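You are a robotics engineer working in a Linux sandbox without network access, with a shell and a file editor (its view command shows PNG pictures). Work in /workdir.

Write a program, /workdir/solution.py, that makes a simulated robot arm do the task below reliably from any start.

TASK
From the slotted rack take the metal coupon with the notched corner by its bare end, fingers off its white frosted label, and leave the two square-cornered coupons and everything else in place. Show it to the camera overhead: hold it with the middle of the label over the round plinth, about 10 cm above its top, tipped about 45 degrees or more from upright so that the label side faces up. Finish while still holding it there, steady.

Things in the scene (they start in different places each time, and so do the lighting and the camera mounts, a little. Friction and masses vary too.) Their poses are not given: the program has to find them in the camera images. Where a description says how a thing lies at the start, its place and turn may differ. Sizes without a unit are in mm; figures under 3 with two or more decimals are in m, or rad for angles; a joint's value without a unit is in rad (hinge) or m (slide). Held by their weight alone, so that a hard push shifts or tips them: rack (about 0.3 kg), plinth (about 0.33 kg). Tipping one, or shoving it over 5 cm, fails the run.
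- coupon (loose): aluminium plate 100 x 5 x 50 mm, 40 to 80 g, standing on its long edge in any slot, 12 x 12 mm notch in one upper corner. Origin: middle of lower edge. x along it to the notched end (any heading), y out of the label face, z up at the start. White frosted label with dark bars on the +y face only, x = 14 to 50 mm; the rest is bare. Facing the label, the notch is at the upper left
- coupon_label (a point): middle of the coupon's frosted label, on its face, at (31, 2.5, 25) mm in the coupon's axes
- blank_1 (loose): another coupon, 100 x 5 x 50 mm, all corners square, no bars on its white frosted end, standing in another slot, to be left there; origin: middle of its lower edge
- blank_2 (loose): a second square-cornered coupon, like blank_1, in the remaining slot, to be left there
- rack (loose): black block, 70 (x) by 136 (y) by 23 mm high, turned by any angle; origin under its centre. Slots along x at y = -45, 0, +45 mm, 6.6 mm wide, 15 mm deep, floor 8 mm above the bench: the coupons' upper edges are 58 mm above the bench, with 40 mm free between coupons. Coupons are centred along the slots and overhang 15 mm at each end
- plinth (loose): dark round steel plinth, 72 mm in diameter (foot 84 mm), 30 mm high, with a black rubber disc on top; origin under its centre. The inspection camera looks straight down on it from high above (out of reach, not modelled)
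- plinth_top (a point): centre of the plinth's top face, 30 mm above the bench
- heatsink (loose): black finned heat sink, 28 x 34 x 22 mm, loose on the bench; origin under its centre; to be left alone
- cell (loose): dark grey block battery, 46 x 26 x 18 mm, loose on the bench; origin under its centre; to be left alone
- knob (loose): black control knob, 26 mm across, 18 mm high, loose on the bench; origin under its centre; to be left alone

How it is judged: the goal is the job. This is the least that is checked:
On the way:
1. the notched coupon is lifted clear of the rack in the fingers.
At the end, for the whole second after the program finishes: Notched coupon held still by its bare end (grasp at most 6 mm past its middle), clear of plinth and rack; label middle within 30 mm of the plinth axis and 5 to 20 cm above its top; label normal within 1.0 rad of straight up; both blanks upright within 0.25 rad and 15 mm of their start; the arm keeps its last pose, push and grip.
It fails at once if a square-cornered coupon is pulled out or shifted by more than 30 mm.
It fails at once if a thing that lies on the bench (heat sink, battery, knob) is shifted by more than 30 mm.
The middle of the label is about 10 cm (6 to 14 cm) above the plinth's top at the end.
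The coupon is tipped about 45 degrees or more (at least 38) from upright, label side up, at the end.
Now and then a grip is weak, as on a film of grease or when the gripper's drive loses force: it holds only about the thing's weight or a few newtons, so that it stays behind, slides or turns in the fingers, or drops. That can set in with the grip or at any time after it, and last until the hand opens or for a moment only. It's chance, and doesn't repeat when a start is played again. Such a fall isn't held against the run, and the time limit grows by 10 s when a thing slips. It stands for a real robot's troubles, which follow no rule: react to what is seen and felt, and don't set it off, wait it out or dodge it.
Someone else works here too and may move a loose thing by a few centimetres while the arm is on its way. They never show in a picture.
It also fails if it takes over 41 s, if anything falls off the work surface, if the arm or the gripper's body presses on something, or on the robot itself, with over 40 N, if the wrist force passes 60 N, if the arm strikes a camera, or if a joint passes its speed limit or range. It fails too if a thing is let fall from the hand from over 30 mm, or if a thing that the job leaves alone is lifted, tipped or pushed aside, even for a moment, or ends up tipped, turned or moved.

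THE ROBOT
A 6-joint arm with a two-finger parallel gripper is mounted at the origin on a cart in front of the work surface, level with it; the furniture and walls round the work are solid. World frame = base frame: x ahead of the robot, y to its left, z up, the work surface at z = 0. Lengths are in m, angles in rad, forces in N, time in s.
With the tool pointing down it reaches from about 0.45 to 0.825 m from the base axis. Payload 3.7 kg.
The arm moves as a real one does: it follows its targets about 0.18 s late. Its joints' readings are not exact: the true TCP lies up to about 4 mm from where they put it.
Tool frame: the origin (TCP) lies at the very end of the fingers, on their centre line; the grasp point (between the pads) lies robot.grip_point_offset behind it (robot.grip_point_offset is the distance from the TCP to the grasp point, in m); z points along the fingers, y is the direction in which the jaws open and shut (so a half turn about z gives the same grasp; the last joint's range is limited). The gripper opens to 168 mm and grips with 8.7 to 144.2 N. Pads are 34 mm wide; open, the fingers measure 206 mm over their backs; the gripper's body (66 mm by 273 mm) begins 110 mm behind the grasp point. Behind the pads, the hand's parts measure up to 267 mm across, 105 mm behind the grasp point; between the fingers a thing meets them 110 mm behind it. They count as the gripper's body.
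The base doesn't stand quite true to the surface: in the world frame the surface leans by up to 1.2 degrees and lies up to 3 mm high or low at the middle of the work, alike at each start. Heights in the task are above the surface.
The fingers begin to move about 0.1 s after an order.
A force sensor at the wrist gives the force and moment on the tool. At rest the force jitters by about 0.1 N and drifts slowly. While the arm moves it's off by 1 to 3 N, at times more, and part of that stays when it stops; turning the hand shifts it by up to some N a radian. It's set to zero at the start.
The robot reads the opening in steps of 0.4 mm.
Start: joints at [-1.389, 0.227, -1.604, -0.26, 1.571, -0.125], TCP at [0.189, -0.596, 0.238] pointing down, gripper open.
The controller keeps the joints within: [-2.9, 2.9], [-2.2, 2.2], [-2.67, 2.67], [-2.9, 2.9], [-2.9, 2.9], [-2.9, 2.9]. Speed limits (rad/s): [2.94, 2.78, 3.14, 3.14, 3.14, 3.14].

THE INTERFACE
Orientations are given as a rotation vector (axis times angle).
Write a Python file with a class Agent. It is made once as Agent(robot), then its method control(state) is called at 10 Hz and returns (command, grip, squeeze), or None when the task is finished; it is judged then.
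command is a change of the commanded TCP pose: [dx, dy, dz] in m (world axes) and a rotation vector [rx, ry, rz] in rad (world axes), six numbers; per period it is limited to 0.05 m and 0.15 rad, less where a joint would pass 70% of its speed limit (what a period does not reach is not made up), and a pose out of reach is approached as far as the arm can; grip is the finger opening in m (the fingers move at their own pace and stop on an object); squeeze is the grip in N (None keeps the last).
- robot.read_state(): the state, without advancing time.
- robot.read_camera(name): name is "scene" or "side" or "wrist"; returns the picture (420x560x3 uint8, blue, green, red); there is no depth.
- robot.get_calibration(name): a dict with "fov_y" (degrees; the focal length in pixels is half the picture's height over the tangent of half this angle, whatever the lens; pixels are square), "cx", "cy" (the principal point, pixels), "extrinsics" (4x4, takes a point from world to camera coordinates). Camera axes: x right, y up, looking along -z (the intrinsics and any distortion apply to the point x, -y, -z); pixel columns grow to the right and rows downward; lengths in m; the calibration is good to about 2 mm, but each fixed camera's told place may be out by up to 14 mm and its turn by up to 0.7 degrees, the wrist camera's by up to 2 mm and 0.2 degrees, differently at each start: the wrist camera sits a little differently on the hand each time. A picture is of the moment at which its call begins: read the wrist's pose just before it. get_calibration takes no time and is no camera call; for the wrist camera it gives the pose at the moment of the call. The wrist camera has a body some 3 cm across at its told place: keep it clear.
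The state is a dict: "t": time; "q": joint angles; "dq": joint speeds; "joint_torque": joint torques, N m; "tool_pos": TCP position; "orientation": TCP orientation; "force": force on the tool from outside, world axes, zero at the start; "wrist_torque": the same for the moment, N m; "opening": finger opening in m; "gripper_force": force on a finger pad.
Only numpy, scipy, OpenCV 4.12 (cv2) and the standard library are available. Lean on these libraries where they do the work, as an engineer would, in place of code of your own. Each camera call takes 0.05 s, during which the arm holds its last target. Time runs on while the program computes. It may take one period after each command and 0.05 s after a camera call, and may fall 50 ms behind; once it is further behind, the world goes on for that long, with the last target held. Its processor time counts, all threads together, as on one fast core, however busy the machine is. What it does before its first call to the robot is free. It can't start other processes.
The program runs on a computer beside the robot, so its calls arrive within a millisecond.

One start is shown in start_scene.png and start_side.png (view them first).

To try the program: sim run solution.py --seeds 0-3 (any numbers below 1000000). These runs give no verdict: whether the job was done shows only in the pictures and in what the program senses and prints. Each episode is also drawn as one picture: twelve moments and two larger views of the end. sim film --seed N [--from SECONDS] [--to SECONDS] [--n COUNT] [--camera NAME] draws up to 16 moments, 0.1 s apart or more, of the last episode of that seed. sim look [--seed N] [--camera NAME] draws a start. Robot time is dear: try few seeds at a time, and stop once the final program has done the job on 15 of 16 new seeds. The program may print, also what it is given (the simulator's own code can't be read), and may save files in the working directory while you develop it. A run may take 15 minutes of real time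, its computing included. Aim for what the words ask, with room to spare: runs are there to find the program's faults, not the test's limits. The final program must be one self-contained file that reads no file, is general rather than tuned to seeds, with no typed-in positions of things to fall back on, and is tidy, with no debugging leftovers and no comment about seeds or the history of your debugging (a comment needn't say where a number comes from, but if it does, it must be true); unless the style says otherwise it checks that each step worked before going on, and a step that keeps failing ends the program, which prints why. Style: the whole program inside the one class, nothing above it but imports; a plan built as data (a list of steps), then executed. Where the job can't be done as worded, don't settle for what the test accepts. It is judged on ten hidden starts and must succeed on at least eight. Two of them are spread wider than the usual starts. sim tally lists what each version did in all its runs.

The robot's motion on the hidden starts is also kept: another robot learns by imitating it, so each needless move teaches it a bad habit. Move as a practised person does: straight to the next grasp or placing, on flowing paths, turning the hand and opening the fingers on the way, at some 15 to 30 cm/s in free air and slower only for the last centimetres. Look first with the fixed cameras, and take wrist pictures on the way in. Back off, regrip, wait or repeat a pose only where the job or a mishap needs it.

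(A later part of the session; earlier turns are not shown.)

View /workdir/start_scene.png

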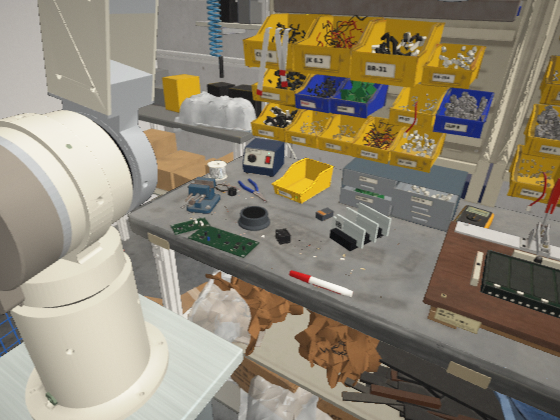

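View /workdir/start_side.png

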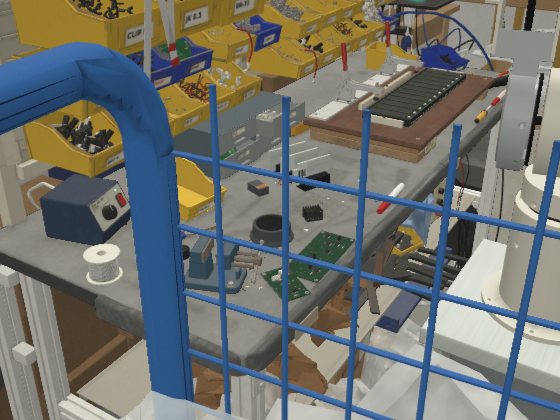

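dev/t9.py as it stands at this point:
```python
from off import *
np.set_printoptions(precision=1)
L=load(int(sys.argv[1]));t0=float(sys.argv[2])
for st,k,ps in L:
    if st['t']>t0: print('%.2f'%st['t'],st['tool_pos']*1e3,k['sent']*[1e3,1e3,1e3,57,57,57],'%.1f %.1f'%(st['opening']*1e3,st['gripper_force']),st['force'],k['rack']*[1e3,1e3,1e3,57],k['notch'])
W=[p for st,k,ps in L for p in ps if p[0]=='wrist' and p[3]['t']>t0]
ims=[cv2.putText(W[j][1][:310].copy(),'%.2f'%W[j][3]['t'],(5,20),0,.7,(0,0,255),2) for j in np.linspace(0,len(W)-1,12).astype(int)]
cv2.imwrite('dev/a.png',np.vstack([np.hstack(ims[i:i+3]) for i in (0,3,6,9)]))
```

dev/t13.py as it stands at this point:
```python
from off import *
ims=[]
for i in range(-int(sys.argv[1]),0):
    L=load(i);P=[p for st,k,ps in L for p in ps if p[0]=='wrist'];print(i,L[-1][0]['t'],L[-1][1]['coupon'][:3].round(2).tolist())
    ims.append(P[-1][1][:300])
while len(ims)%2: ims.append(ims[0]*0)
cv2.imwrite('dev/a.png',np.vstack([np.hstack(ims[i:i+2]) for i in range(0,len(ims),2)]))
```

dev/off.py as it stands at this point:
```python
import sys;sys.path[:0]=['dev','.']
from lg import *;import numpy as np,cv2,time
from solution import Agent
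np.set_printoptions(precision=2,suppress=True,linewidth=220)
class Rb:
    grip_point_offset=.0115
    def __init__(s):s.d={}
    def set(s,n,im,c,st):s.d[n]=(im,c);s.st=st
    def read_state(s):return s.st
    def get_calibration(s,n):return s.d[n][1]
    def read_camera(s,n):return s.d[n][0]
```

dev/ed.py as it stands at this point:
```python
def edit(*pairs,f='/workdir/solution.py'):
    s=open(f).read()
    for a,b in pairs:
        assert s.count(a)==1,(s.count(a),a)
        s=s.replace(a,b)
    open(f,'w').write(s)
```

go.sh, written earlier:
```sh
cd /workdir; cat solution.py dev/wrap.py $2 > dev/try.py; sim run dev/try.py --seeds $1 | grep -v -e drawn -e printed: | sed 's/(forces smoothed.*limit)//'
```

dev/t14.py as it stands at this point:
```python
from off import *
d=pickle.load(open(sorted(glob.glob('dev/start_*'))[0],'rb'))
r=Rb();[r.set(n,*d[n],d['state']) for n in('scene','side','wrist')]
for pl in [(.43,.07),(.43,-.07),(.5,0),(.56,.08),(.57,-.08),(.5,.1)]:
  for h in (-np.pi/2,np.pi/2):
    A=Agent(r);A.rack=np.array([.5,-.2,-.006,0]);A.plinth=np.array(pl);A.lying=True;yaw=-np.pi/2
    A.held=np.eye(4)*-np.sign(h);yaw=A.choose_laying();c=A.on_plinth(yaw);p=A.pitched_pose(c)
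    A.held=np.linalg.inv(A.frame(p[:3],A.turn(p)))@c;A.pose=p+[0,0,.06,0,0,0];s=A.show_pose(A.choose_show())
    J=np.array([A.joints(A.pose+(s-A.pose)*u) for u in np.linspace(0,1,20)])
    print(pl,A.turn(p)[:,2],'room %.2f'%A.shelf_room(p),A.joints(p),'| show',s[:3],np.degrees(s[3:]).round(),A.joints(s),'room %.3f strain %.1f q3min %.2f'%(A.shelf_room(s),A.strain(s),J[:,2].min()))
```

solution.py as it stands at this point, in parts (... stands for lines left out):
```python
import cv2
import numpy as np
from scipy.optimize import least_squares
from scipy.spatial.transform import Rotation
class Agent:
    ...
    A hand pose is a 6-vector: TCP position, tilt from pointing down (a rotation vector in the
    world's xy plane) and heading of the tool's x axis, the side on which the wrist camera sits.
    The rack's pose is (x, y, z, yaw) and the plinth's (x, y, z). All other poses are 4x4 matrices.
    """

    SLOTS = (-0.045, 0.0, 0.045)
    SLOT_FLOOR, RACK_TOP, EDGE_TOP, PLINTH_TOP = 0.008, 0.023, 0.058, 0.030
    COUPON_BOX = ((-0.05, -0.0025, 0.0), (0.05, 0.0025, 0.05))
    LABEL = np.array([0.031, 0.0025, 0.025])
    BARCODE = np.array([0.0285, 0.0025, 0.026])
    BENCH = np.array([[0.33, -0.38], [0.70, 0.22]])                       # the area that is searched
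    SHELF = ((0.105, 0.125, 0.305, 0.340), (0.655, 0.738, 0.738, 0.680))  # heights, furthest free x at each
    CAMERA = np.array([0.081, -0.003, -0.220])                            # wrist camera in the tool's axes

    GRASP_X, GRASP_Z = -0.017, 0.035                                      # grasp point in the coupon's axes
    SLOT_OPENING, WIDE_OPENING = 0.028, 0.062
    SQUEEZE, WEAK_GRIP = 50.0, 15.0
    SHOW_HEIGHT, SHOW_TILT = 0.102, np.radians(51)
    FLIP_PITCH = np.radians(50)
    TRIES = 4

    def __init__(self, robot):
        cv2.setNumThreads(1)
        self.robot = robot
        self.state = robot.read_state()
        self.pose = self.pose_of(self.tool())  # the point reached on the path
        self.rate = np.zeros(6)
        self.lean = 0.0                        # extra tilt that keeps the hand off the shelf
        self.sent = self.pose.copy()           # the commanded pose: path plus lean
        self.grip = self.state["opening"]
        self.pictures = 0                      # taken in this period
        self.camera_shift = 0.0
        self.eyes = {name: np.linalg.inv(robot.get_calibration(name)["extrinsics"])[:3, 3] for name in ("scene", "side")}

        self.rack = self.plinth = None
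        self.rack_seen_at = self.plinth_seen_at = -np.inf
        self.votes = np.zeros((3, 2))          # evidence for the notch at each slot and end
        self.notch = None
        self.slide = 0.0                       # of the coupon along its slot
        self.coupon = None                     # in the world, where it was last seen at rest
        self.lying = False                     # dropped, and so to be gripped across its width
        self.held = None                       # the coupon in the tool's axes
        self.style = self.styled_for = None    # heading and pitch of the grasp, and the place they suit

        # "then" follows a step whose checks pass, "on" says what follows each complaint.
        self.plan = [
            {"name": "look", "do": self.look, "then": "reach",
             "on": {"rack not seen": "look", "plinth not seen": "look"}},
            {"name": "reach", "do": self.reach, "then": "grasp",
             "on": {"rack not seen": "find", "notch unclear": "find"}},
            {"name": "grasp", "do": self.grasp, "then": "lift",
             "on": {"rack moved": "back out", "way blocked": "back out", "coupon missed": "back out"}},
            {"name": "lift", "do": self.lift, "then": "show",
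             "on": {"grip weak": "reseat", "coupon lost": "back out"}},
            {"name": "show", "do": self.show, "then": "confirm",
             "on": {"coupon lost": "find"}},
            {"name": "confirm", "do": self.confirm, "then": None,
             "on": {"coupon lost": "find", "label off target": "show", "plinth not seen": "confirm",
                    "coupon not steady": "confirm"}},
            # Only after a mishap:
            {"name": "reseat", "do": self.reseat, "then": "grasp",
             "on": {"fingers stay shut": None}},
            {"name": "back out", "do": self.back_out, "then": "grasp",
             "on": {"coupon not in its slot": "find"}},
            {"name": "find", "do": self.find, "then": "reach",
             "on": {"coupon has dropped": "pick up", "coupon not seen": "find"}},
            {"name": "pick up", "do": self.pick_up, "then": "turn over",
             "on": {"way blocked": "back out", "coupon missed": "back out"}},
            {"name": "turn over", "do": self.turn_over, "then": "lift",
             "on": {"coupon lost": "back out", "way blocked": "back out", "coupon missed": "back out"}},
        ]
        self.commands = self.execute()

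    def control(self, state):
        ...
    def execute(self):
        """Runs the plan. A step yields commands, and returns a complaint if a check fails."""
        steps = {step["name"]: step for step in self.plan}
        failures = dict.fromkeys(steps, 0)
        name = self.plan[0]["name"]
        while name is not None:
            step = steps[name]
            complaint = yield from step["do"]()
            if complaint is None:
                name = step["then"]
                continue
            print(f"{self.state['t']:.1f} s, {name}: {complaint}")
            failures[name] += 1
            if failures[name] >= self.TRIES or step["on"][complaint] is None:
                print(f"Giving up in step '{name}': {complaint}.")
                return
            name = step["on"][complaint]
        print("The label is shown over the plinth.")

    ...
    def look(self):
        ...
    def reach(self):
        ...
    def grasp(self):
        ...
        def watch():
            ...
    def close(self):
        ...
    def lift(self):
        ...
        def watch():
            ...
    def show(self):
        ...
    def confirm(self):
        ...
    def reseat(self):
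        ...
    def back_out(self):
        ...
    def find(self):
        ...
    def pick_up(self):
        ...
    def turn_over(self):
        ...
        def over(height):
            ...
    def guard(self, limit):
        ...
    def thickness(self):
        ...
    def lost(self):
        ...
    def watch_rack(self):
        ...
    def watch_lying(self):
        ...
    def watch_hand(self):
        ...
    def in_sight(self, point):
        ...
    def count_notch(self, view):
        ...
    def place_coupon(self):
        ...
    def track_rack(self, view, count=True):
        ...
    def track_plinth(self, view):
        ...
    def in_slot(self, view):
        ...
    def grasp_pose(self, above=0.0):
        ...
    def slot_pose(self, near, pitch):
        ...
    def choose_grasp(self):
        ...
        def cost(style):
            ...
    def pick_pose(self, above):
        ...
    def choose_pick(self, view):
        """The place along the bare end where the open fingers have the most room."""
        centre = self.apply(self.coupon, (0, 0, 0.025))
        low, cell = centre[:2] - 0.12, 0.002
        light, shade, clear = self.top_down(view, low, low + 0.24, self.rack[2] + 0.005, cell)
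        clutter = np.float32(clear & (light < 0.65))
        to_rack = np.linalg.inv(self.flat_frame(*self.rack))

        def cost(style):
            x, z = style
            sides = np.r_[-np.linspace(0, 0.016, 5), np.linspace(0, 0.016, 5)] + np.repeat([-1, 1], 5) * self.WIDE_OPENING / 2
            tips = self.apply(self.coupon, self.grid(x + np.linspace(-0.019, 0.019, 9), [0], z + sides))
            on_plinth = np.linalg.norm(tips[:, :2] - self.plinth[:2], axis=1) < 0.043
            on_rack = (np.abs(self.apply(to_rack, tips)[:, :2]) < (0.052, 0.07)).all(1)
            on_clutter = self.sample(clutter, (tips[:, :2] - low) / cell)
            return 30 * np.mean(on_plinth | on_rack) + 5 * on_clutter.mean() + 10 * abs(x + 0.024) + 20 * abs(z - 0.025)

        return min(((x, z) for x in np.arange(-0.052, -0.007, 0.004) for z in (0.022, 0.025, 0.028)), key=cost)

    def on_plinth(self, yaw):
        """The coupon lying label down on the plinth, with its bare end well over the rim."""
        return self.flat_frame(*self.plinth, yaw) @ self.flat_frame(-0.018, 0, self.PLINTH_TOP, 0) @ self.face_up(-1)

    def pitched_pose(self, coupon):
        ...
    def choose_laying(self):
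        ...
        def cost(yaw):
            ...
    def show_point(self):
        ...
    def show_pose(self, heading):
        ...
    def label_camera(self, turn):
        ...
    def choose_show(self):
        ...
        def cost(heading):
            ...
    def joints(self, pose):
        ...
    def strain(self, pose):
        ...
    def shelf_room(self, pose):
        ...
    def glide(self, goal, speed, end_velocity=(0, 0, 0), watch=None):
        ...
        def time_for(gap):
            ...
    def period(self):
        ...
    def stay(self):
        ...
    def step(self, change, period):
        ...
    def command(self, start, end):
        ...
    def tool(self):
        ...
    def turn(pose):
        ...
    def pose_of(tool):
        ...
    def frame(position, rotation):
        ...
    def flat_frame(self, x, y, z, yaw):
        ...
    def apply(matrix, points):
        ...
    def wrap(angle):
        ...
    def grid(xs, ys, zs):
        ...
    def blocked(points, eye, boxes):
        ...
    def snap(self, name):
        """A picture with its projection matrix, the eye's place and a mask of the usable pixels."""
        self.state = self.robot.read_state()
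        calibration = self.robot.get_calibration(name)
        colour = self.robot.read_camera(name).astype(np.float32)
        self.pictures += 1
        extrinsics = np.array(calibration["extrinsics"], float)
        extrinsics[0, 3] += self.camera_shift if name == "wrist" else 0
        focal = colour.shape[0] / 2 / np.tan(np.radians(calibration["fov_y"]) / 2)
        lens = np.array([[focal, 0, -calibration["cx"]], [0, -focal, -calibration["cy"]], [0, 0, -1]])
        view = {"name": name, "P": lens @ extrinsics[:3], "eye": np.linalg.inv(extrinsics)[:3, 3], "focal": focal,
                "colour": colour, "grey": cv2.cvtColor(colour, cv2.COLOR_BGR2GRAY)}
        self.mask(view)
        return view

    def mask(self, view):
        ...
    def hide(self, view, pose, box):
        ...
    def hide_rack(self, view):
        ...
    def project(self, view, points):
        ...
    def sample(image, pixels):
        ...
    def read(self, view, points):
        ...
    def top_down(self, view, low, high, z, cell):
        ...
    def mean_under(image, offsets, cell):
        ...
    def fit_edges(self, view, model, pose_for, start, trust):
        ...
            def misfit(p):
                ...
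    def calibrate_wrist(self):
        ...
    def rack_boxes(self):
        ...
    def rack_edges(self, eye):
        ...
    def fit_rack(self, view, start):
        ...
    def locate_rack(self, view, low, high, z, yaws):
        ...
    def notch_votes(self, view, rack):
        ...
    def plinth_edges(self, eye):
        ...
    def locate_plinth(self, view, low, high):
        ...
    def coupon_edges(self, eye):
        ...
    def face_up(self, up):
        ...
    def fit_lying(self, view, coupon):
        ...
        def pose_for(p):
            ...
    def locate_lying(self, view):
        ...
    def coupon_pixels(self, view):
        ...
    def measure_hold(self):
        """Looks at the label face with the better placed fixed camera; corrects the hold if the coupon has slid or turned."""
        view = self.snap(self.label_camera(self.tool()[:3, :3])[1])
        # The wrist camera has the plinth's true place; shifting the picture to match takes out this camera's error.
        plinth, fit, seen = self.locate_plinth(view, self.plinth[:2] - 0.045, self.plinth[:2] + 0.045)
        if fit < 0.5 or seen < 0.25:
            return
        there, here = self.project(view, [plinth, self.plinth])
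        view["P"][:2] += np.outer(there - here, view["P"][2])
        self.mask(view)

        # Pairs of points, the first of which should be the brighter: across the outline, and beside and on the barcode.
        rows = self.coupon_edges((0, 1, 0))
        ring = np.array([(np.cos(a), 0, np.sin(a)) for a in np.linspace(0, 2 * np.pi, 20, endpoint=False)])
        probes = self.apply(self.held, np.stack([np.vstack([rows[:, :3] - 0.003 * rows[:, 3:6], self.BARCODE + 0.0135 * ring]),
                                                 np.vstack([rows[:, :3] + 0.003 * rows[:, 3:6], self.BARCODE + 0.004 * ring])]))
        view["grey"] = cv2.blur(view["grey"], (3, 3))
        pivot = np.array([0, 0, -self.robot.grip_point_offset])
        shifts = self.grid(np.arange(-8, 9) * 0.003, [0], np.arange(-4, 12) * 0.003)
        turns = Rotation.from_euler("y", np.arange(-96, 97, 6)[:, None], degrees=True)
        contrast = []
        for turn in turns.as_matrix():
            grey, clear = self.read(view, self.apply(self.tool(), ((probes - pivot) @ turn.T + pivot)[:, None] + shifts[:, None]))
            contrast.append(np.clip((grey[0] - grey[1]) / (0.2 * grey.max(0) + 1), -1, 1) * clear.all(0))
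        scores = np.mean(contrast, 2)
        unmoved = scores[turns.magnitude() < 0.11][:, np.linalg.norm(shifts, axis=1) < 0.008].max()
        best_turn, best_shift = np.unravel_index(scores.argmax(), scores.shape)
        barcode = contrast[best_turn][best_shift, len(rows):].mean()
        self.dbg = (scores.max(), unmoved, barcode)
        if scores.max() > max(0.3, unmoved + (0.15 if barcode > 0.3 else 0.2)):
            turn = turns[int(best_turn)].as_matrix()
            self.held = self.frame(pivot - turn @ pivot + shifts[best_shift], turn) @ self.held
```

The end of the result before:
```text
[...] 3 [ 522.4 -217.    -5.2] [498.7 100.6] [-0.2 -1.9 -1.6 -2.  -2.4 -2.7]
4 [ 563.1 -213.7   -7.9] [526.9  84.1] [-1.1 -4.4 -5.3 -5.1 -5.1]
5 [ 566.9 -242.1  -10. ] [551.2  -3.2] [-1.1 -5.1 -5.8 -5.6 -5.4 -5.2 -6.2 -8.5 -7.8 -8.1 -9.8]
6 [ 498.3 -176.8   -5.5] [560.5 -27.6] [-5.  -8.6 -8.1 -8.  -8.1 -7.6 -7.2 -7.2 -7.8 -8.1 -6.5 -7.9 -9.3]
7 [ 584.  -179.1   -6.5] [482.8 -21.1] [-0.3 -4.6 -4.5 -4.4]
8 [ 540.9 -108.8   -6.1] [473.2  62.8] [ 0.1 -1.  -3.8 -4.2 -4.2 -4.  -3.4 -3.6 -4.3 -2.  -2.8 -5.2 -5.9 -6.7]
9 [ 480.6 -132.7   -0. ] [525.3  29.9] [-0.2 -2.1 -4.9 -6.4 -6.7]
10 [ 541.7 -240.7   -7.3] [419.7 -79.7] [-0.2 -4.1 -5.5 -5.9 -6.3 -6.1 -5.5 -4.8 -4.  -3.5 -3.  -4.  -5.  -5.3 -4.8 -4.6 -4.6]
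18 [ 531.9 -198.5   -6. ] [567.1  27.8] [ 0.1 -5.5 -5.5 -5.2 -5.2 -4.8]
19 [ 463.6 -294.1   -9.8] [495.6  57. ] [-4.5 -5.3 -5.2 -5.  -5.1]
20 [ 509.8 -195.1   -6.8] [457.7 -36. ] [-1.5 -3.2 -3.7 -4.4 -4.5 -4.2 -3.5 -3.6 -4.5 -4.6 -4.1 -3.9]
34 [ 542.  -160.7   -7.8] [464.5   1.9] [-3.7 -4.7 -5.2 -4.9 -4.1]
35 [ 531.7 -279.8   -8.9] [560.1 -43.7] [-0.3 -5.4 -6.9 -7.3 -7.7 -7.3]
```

```bash
cd /workdir; sed -i 's/over(0.005)/over(0.006)/' solution.py; sh dev/go.sh 25,27 dev/drop.py
```

```text
seed 25: ran (22.86 s, 0.46 s of it while the program computed)
  peaks : {'wrist_N': 12.78, 'joint_speed': 0.39}
    drop at 9
    confirm t=5.6 label off [ -1.654  -22.8727   4.1371] tip 47 votes [-11.6  12.5] F 0 room 0.163 lean 0.00 0
    5.6 s, confirm: coupon lost
    7.1 s, find: coupon has dropped
    10.0 s, pick up: coupon missed
    10.8 s, back out: coupon not in its slot
    11.8 s, find: coupon has dropped
    14.8 s, pick up: coupon missed
    15.6 s, back out: coupon not in its slot
    16.6 s, find: coupon has dropped
    19.6 s, pick up: coupon missed
    20.4 s, back out: coupon not in its slot
    21.4 s, find: coupon has dropped
    Giving up in step 'find': coupon has dropped.
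seed 27: ran (22.37 s, 0.17 s of it while the program computed)
  peaks : {'wrist_N': 10.11, 'joint_speed': 0.43}; upsets: ['plinth was moved 32 mm at 2.3 s']
    drop at 9
    6.1 s, show: coupon lost
    7.3 s, find: coupon has dropped
    confirm t=21.0 label off [ 0.0548 -0.5732  1.6924] tip 51 votes [-2.1  5.1] F 50 room 0.125 lean 0.00 [0.64 0.64 1.  ]
    The label is shown over the plinth.
2 run
```

```bash
cd /workdir; ls -t pics | head -3; for i in -2 -1; do python3 dev/t9.py $i 8.2 | cut -c1-110 | head -24; echo; done; python3 dev/t13.py 2 >/dev/null; cp $(ls -t pics/*_27.png | head -1) dev/b.png
```

View /workdir/dev/b.png

View /workdir/dev/a.png

```text
film_64_27.png
film_64_25.png
film_62_25.png
8.22 [473.8 -51.8  99.8] [499.2 -53.2  51.6   0.6   0.2 -40.2] 62.1 0.0 [-0.7  2.2 -1.3] [ 542.  -160.7   -7.8
8.37 [485.2 -53.   77.7] [504.3 -55.2  38.5   2.1  -0.8 -44.2] 62.1 0.0 [-0.1  1.1 -0.8] [ 542.  -160.7   -7.8
8.52 [494.9 -53.8  57.4] [505.5 -55.4  35.    1.8  -0.3 -44.8] 62.1 0.0 [ 0.7  0.4 -0.9] [ 542.  -160.7   -7.8
8.67 [500.6 -55.   42. ] [505.5 -55.3  31.6   1.8  -0.3 -44.8] 62.1 0.0 [ 1.3 -0.7 -0.9] [ 542.  -160.7   -7.8
8.77 [502.1 -56.   36.6] [505.5 -55.3  27.5   1.8  -0.3 -44.8] 62.1 0.0 [ 0.3  0.7 -0.8] [ 542.  -160.7   -7.8
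8.87 [505.  -56.5  35.1] [505.6 -55.1  23.1   1.8  -0.3 -44.8] 62.1 0.0 [ 0.5  1.  -0.5] [ 542.  -160.7   -7.8
8.97 [506.4 -56.5  32.4] [505.6 -55.   18.4   1.8  -0.3 -44.8] 62.1 0.0 [-0.5  0.9  0.1] [ 542.  -160.7   -7.8
9.07 [507.1 -56.3  28.5] [505.6 -54.8  13.8   1.8  -0.3 -44.8] 62.1 0.0 [-0.1  1.   0.8] [ 542.  -160.7   -7.8
9.17 [506.7 -56.   23.3] [505.7 -54.7   9.4   1.8  -0.3 -44.8] 62.1 0.0 [-0.3  0.8 -0.3] [ 542.  -160.7   -7.8
9.27 [506.1 -55.6  18. ] [505.7 -54.5   5.5   1.8  -0.3 -44.8] 62.1 0.0 [-0.3  0.4 -0.1] [ 542.  -160.7   -7.8
9.37 [505.9 -55.3  13.3] [505.7 -54.4   2.3   1.8  -0.3 -44.8] 62.1 0.0 [-0.3  0.4  0.1] [ 542.  -160.7   -7.8
9.47 [505.8 -55.1   9. ] [505.7 -54.3   0.1   1.8  -0.3 -44.8] 62.1 0.0 [-0.2  0.6  0.5] [ 542.  -160.7   -7.8
9.57 [505.7 -54.9   5.4] [505.7 -54.2  -1.    1.8  -0.3 -44.8] 62.1 0.0 [-0.4  0.5 -0.7] [ 542.  -160.7   -7.8
9.67 [505.7 -54.8   2.6] [505.7 -54.2  -1.2   1.8  -0.3 -44.8] 62.1 0.0 [ 0.2  1.2 -0.3] [ 542.  -160.7   -7.8
9.77 [505.7 -54.7   0.9] [505.7 -54.2  -1.4   1.8  -0.3 -44.8] 62.1 0.0 [-0.5  0.5  0.2] [ 542.  -160.7   -7.8
9.87 [505.8 -54.7   0.1] [505.7 -54.2  -1.6   1.8  -0.3 -44.8] 62.1 0.0 [-0.4  0.6 -0.2] [ 542.  -160.7   -7.8
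9.97 [506.  -54.8   0. ] [505.7 -54.2  -1.8   1.8  -0.3 -44.8] 62.1 0.0 [-0.2  0.5  0.1] [ 542.  -160.7   -7.8
10.07 [506.1 -54.8  -0.1] [505.7 -54.2  -2.    1.8  -0.3 -44.8] 62.1 0.0 [-0.1  0.8  0. ] [ 542.  -160.7   -7.
10.17 [506.  -54.8  -0.5] [505.7 -54.2  -2.2   1.8  -0.3 -44.8] 62.1 0.0 [-0.3  0.4 -0. ] [ 542.  -160.7   -7.
10.27 [506.  -54.7  -0.8] [505.7 -54.2  -2.4   1.8  -0.3 -44.8] 62.1 0.0 [-0.3  0.5  0.2] [ 542.  -160.7   -7.
10.37 [505.9 -54.7  -1.1] [505.7 -54.2  -2.6   1.8  -0.3 -44.8] 62.1 0.0 [-0.4  0.3 -0.1] [ 542.  -160.7   -7.
10.47 [505.8 -54.7  -1.4] [505.7 -54.2  -2.8   1.8  -0.3 -44.8] 62.1 0.0 [-0.6  0.7 -0.1] [ 542.  -160.7   -7.
10.57 [505.8 -54.7  -1.6] [505.7 -54.2  -3.    1.8  -0.3 -44.8] 62.1 0.0 [-0.4  0.6 -0.2] [ 542.  -160.7   -7.
10.67 [505.8 -54.7  -1.8] [505.7 -54.2  -3.2   1.8  -0.3 -44.8] 62.1 0.0 [-0.5  0.4 -0.3] [ 542.  -160.7   -7.

8.32 [481.8 -71.8  48.7] [481.7 -74.2  31.7   0.5   0.5 -38. ] 62.1 0.0 [ 0.7  0.7 -0.2] [ 531.9 -279.7   -8.5
8.43 [481.6 -73.6  40.4] [481.7 -74.1  27.6   0.5   0.5 -38. ] 62.1 0.0 [-0.1 -0.2  0.7] [ 531.9 -279.7   -8.5
8.53 [480.9 -74.5  34.5] [481.6 -74.1  23.1   0.5   0.5 -38. ] 62.1 0.0 [-0.7  0.1 -0.3] [ 531.9 -279.7   -8.5
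8.62 [481.6 -74.8  31. ] [481.6 -74.1  18.5   0.5   0.5 -38. ] 62.1 0.0 [-1.1  0.5  0.4] [ 531.9 -279.7   -8.5
8.72 [482.3 -74.8  27.5] [481.5 -74.   13.9   0.5   0.5 -38. ] 62.1 0.0 [-0.1  0.7  1.2] [ 531.9 -279.7   -8.5
8.82 [482.2 -74.7  23. ] [481.5 -74.    9.5   0.5   0.5 -38. ] 62.1 0.0 [-0.3  0.2  0.5] [ 531.9 -279.7   -8.5
8.93 [481.9 -74.6  18.1] [481.5 -73.9   5.6   0.5   0.5 -38. ] 62.1 0.0 [0.4 0.2 0.7] [ 531.9 -279.7   -8.5  1
9.03 [481.6 -74.4  13.3] [481.4 -73.9   2.4   0.5   0.5 -38. ] 62.1 0.0 [-0.2  0.5  0.2] [ 531.9 -279.7   -8.5
9.12 [481.5 -74.4   9.1] [481.4 -73.9   0.2   0.5   0.5 -38. ] 62.1 0.0 [ 0.1 -0.4  0.3] [ 531.9 -279.7   -8.5
9.22 [481.4 -74.4   5.5] [481.4 -73.9  -0.9   0.5   0.5 -38. ] 62.1 0.0 [-0.3  0.1  0.1] [ 531.9 -279.7   -8.5
9.32 [481.3 -74.4   2.7] [481.4 -73.9   0.6   0.5   0.5 -38. ] 62.1 0.8 [-0.2  0.1  1.2] [ 531.9 -279.7   -8.5
9.43 [482.  -74.4   1.6] [481.4 -73.9   0.6   0.5   0.5 -38. ] 62.1 6.4 [-3.7 -0.2 13.4] [ 531.9 -279.7   -8.5
9.53 [482.2 -74.5   1.5] [481.4 -73.9   0.6   0.5   0.5 -38. ] 62.1 5.8 [-4.2  0.4 12.1] [ 531.9 -279.7   -8.5
9.62 [482.1 -74.1   1.5] [481.4 -73.9   0.6   0.5   0.5 -38. ] 52.4 0.0 [-0.4 -0.   0.5] [ 531.9 -279.7   -8.5
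9.72 [481.6 -74.1   1.2] [481.4 -73.9   0.6   0.5   0.5 -38. ] 37.4 0.0 [-0.5  0.1  0.6] [ 531.9 -279.7   -8.5
9.82 [481.5 -74.2   1.3] [481.4 -73.9   0.6   0.5   0.5 -38. ] 22.1 0.0 [-0.3 -0.   0.3] [ 531.9 -279.7   -8.5
9.93 [481.5 -74.3   1.4] [481.4 -73.9   0.6   0.5   0.5 -38. ] 6.4 0.0 [-0.3 -0.4  0.3] [ 531.9 -279.7   -8.5 
10.03 [481.5 -74.3   1.5] [481.4 -73.9   4.2   0.5   0.5 -38. ] 0.7 0.0 [-0.3  0.2  0.5] [ 531.9 -279.7   -8.5
10.12 [481.3 -74.3   1.5] [481.4 -73.9  13.6   0.5   0.5 -38. ] 0.4 0.0 [ 0.   0.1 -0. ] [ 531.9 -279.7   -8.5
10.22 [480.4 -74.    2.7] [481.4 -73.9  26.8   0.5   0.5 -38. ] 10.1 0.0 [-0.3 -0.  -0.8] [ 531.9 -279.7   -8.
10.32 [479.3 -73.7   7.9] [481.4 -73.9  41.6   0.5   0.5 -38. ] 25.1 0.0 [-0.1  0.9 -1.3] [ 531.9 -279.7   -8.
10.43 [479.6 -73.8  18.5] [481.4 -73.9  56.    0.5   0.5 -38. ] 40.4 0.0 [-1.1 -0.5 -0.1] [ 531.9 -279.7   -8.
10.53 [480.4 -74.   32.4] [481.4 -73.9  67.9   0.5   0.5 -38. ] 56.1 0.0 [-1.2 -0.9  0. ] [ 531.9 -279.7   -8.
10.62 [481.2 -74.3  47.2] [481.4 -73.9  75.2   0.5   0.5 -38. ] 61.3 0.0 [-0.  -0.2  0.7] [ 531.9 -279.7   -8.

Exception ignored on flushing sys.stdout:
BrokenPipeError: [Errno 32] Broken pipe
```

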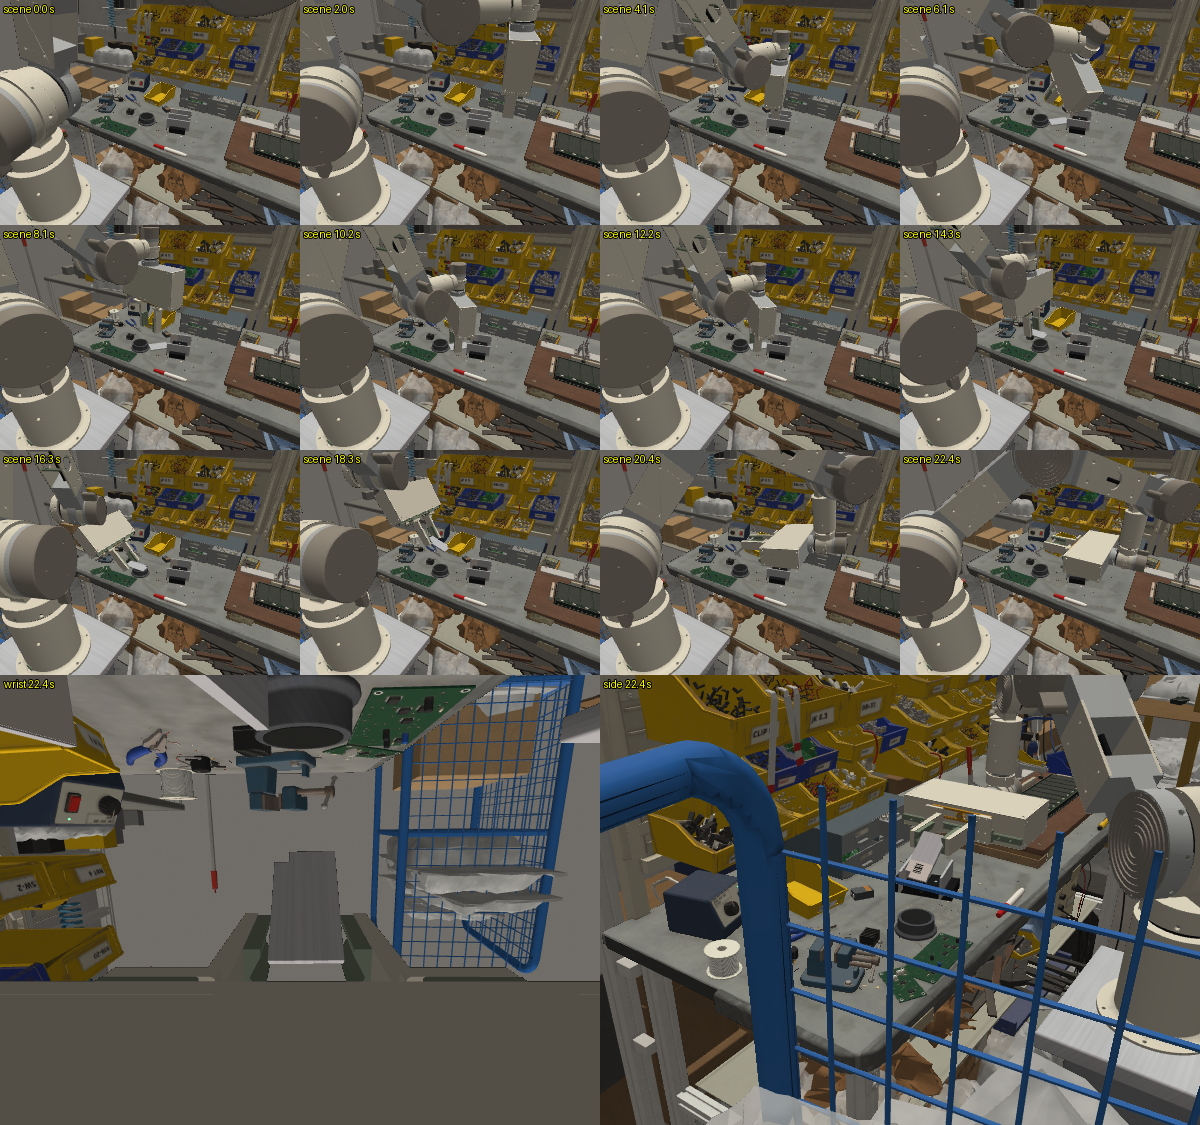

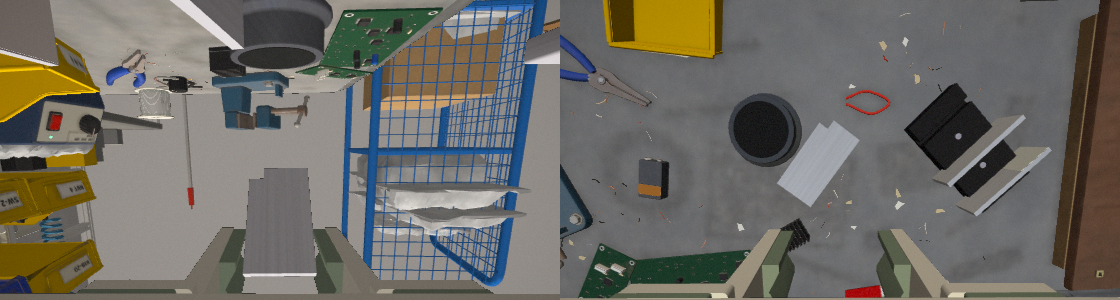

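```bash
cd /workdir; cat > dev/t16.py <<'E'
from off import *
L=load(-1);A=Agent.__new__(Agent)
for st,k,ps in L:
    if st['gripper_force']>3 and st['opening']>.06:
        from scipy.spatial.transform import Rotation as R
        T=A.frame(st['tool_pos'],R.from_rotvec(st['orientation']).as_matrix());ci=np.linalg.inv(k['coupon'])
        print(st['t'],'tcp in coupon',A.apply(ci,T[:3,3])*1e3,'plinth in tool',A.apply(np.linalg.inv(T),k['plinth'])*1e3,st['force'],(T[:3,:3].T@(st['wrist_torque']-t0))*100)
    elif st['gripper_force']==0: t0=st['wrist_torque']
W=[p for st,k,ps in L for p in ps if p[0]=='wrist' and 7<p[3]['t']<10]
cv2.imwrite('dev/a.png',cv2.resize(W[-1][1][60:310,130:430],None,fx=3,fy=3))
E
python3 dev/t16.py; sim film --seed 25 --from 9.0 --to 10 --n 4 --camera wrist
```

```text
9.425 tcp in coupon [-51.2   -4.01  21.92] plinth in tool [ 42.78 -72.77   5.4 ] [-3.74 -0.24 13.43] [  4.79 -58.5   -9.63]
9.525 tcp in coupon [-51.03  -3.99  22.02] plinth in tool [ 42.61 -72.68   5.43] [-4.22  0.36 12.09] [ -2.05 -66.3  -10.  ]
14.125 tcp in coupon [-51.47  -3.68  21.82] plinth in tool [ 43.39 -73.1    7.66] [-2.6   0.79  7.88] [  1.51 -45.34  -9.33]
14.225 tcp in coupon [-51.06  -3.39  22.05] plinth in tool [ 42.97 -72.87   7.47] [-3.25  0.55 10.49] [  6.21 -53.73  -9.57]
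14.325 tcp in coupon [-50.96  -3.59  22.09] plinth in tool [ 42.87 -72.83   7.7 ] [-2.48  0.62  7.28] [ -0.51 -38.92  -6.66]
19.0083 tcp in coupon [-51.37  -3.08  21.9 ] plinth in tool [ 43.46 -73.33   7.79] [-2.5   0.72  7.55] [  1.95 -50.36  -8.29]
picture: /workdir/pics/part_0_25.png
```

View /workdir/pics/part_0_25.png

View /workdir/dev/a.png

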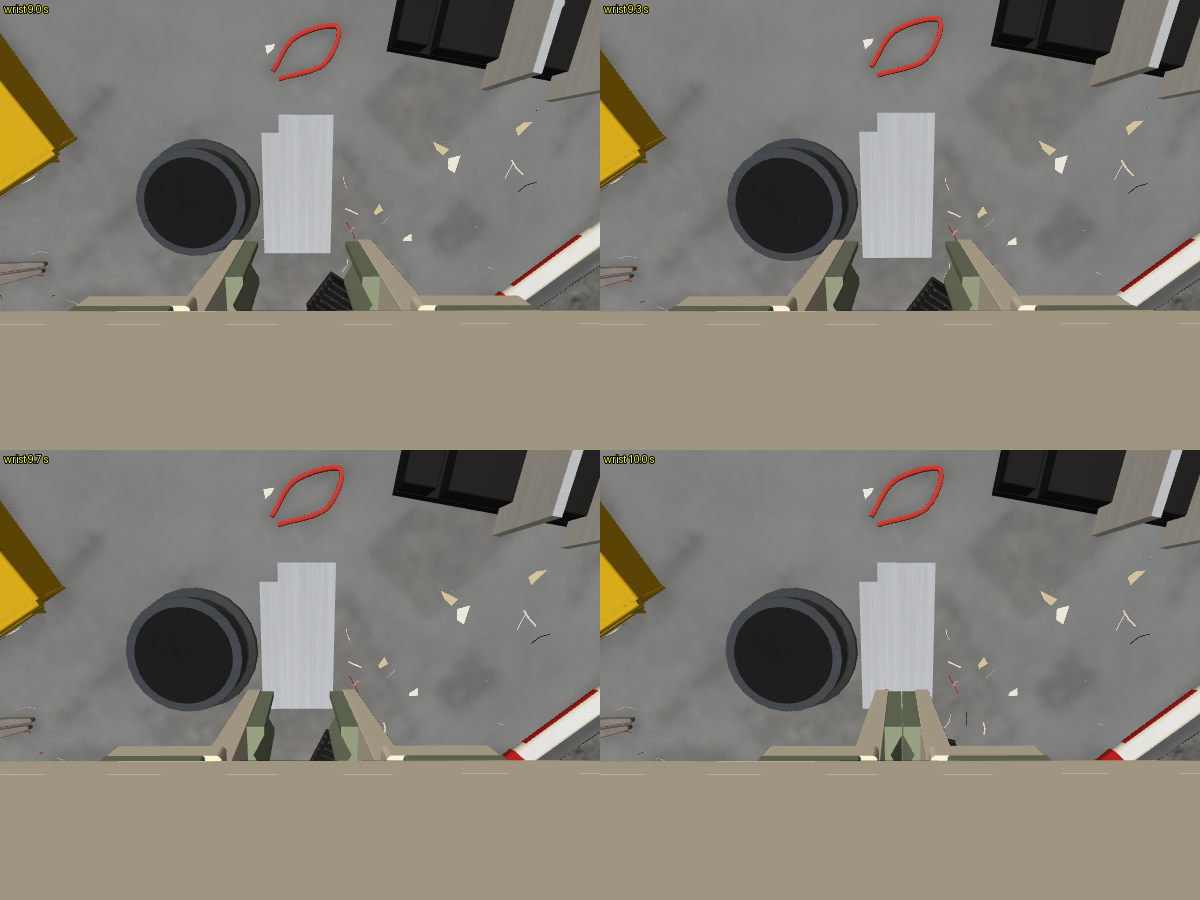

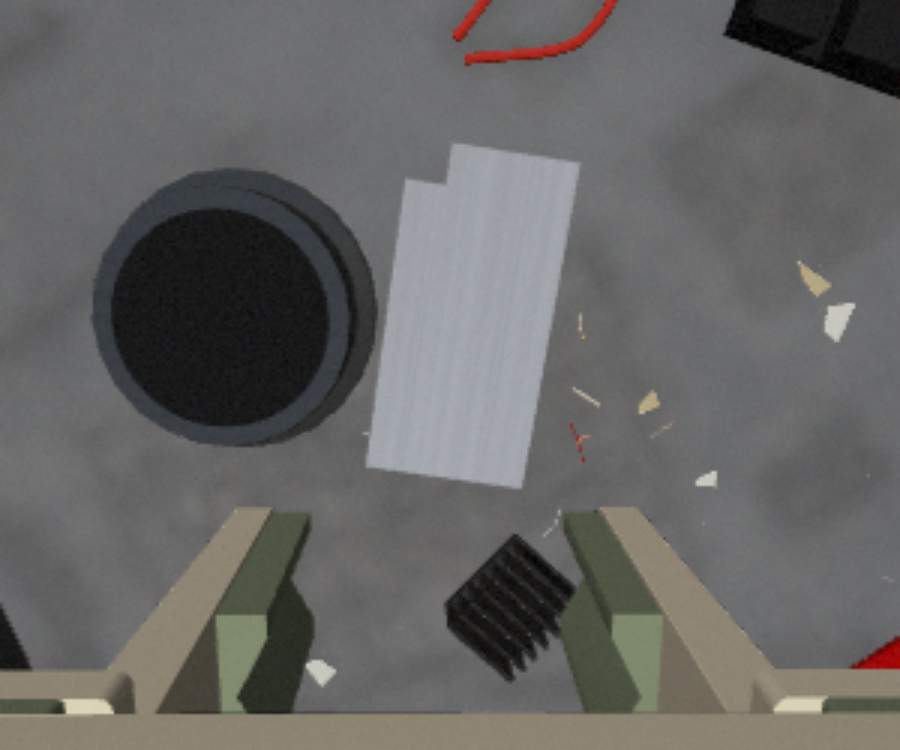

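```bash
cd /workdir; python3 - <<'E'
import sys;sys.path.insert(0,'dev')
from ed import edit
edit(('    COUPON_BOX = ((-0.05, -0.0025, 0.0), (0.05, 0.0025, 0.05))\n',''),
('        self.dbg = (scores.max(), unmoved, barcode)\n',''),
('0.028, 0.062','0.028, 0.058'),
('np.r_[-np.linspace(0, 0.016, 5), np.linspace(0, 0.016, 5)] + np.repeat([-1, 1], 5) * self.WIDE_OPENING / 2','np.outer((-1, 1), self.WIDE_OPENING / 2 + np.linspace(0, 0.019, 5)).ravel()'),
('np.arange(-0.052, -0.007, 0.004) for z in (0.022, 0.025, 0.028)','np.arange(-0.06, -0.007, 0.004) for z in (0.023, 0.025, 0.027)'),
('light, shade, clear = self.top_down(view, low, low + 0.24','light, _, clear = self.top_down(view, low, low + 0.24'),
('    TRIES = 4\n',''),
('failures[name] >= self.TRIES','failures[name] >= step["tries"]'),
('''        # "then" follows a step whose checks pass, "on" says what follows each complaint.
''','''        # "then" follows a step whose checks pass; "on" says what follows each complaint, until "tries" are used up.
'''),
('LABEL = np.array([0.031, 0.0025, 0.025])\n','LABEL = np.array([0.031, 0.0025, 0.025])                              # in the coupon\'s axes\n'),
)
import re
s=open('solution.py').read()
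T={'look':3,'reach':3,'grasp':4,'lift':5,'show':3,'confirm':5,'reseat':1,'back out':5,'find':6,'pick up':3,'turn over':2}
for n,t in T.items():
    s,c=re.subn(r'(\{"name": "%s", "do": [^\n]*,)\n'%n,r'\1 "tries": %d,\n'%t,s);assert c==1,n
open('solution.py','w').write(s)
E
cat > dev/t17.py <<'E'
from off import *
d0=pickle.load(open(sorted(glob.glob('dev/start_*'))[0],'rb'));rng=np.random.default_rng(0);ok=miss=bad=0
for i in list(range(0,11))+[13,14,15,16,17,18,19,20,21]:
    L=load(i);r=Rb();[r.set(n,*d0[n],d0['state']) for n in('scene','side','wrist')];A=Agent(r);k=[k for st,k,ps in L if st['opening']>.02 and st['t']<4.3][-1]
    for p in [p for st,_,ps in L for p in ps if p[0]=='wrist' and 1.8<p[3]['t']<4 and p[3]['opening']>.02 and p[3]['tool_pos'][2]>.07]:
        r.set(*p);a=rng.uniform(0,6.3);m=rng.uniform(.015,.05);A.notch=k['notch'];A.camera_shift=k['camera_shift'];A.rack=k['rack']+[m*np.cos(a),m*np.sin(a),0,rng.uniform(-.25,.25)]
        f=A.track_rack(A.snap('wrist'),count=False);e=np.linalg.norm((A.rack-k['rack'])[:2])
        if not f: miss+=1
        elif e<.005: ok+=1
        else: bad+=1;print('bad',i,p[3]['t'],e,p[3]['tool_pos'][2])
print(ok,miss,bad)
E
python3 dev/t17.py
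cat > dev/stay.py <<'E'
    WEAK_GRIP=-1
    def watch_hand(s):
        s.nn=getattr(s,'nn',0)+1
        if s.nn==1: s.grip=0.0065
        if s.nn==4: s.grip=0.0
        return super().watch_hand()
E
sh dev/go.sh 30,31 dev/stay.py
```

```text
bad 3 2.5167 0.04454415164238825 0.09996119513332441
bad 4 1.8167 0.011342582426312265 0.19122597487279158
bad 4 2.1167 0.029870866648122184 0.17257146082391467
bad 9 2.2583 0.02231680133476368 0.13798088417381021
bad 9 2.4083 0.013525499546670974 0.1255028077181444
bad 9 2.5583 0.013355277060223414 0.11294478361963671
bad 9 2.7083 0.01326250320913777 0.10042948141509797
bad 9 2.8583 0.013174036523128688 0.08740624904471336
bad 9 3.0083 0.013039626599270555 0.07474660447150414
bad 16 1.9083 0.008990686555874918 0.19847644289596425
bad 16 2.0583 0.006809373249631103 0.19213531629566066
bad 16 2.2083 0.009637242783867527 0.18493005943013172
bad 16 2.3583 0.008424410312127626 0.1771740216157015
bad 16 2.6583 0.005301026574607984 0.15804315095481258
175 13 14
seed 30: ran (12.62 s, 1.82 s of it while the program computed)
  peaks : {'wrist_N': 2.1, 'joint_speed': 0.32}
    4.7 s, show: coupon lost
    6.8 s, find: coupon not seen
    7.7 s, find: coupon not seen
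    8.6 s, find: coupon not seen
    9.4 s, find: coupon not seen
    10.4 s, find: coupon not seen
    11.2 s, find: coupon not seen
    Giving up in step 'find': coupon not seen.
seed 31: ran (11.53 s, 0.08 s of it while the program computed)
  peaks : {'wrist_N': 4.04, 'joint_speed': 0.24}; upsets: ['plinth was moved 18 mm at 8.7 s']
    4.3 s, show: coupon lost
    confirm t=10.2 label off [ 0.2387 -0.9386  1.1189] tip 51 votes [-9.9  7.7] F 50 room 0.194 lean 0.00 0
    The label is shown over the plinth.
2 run
```

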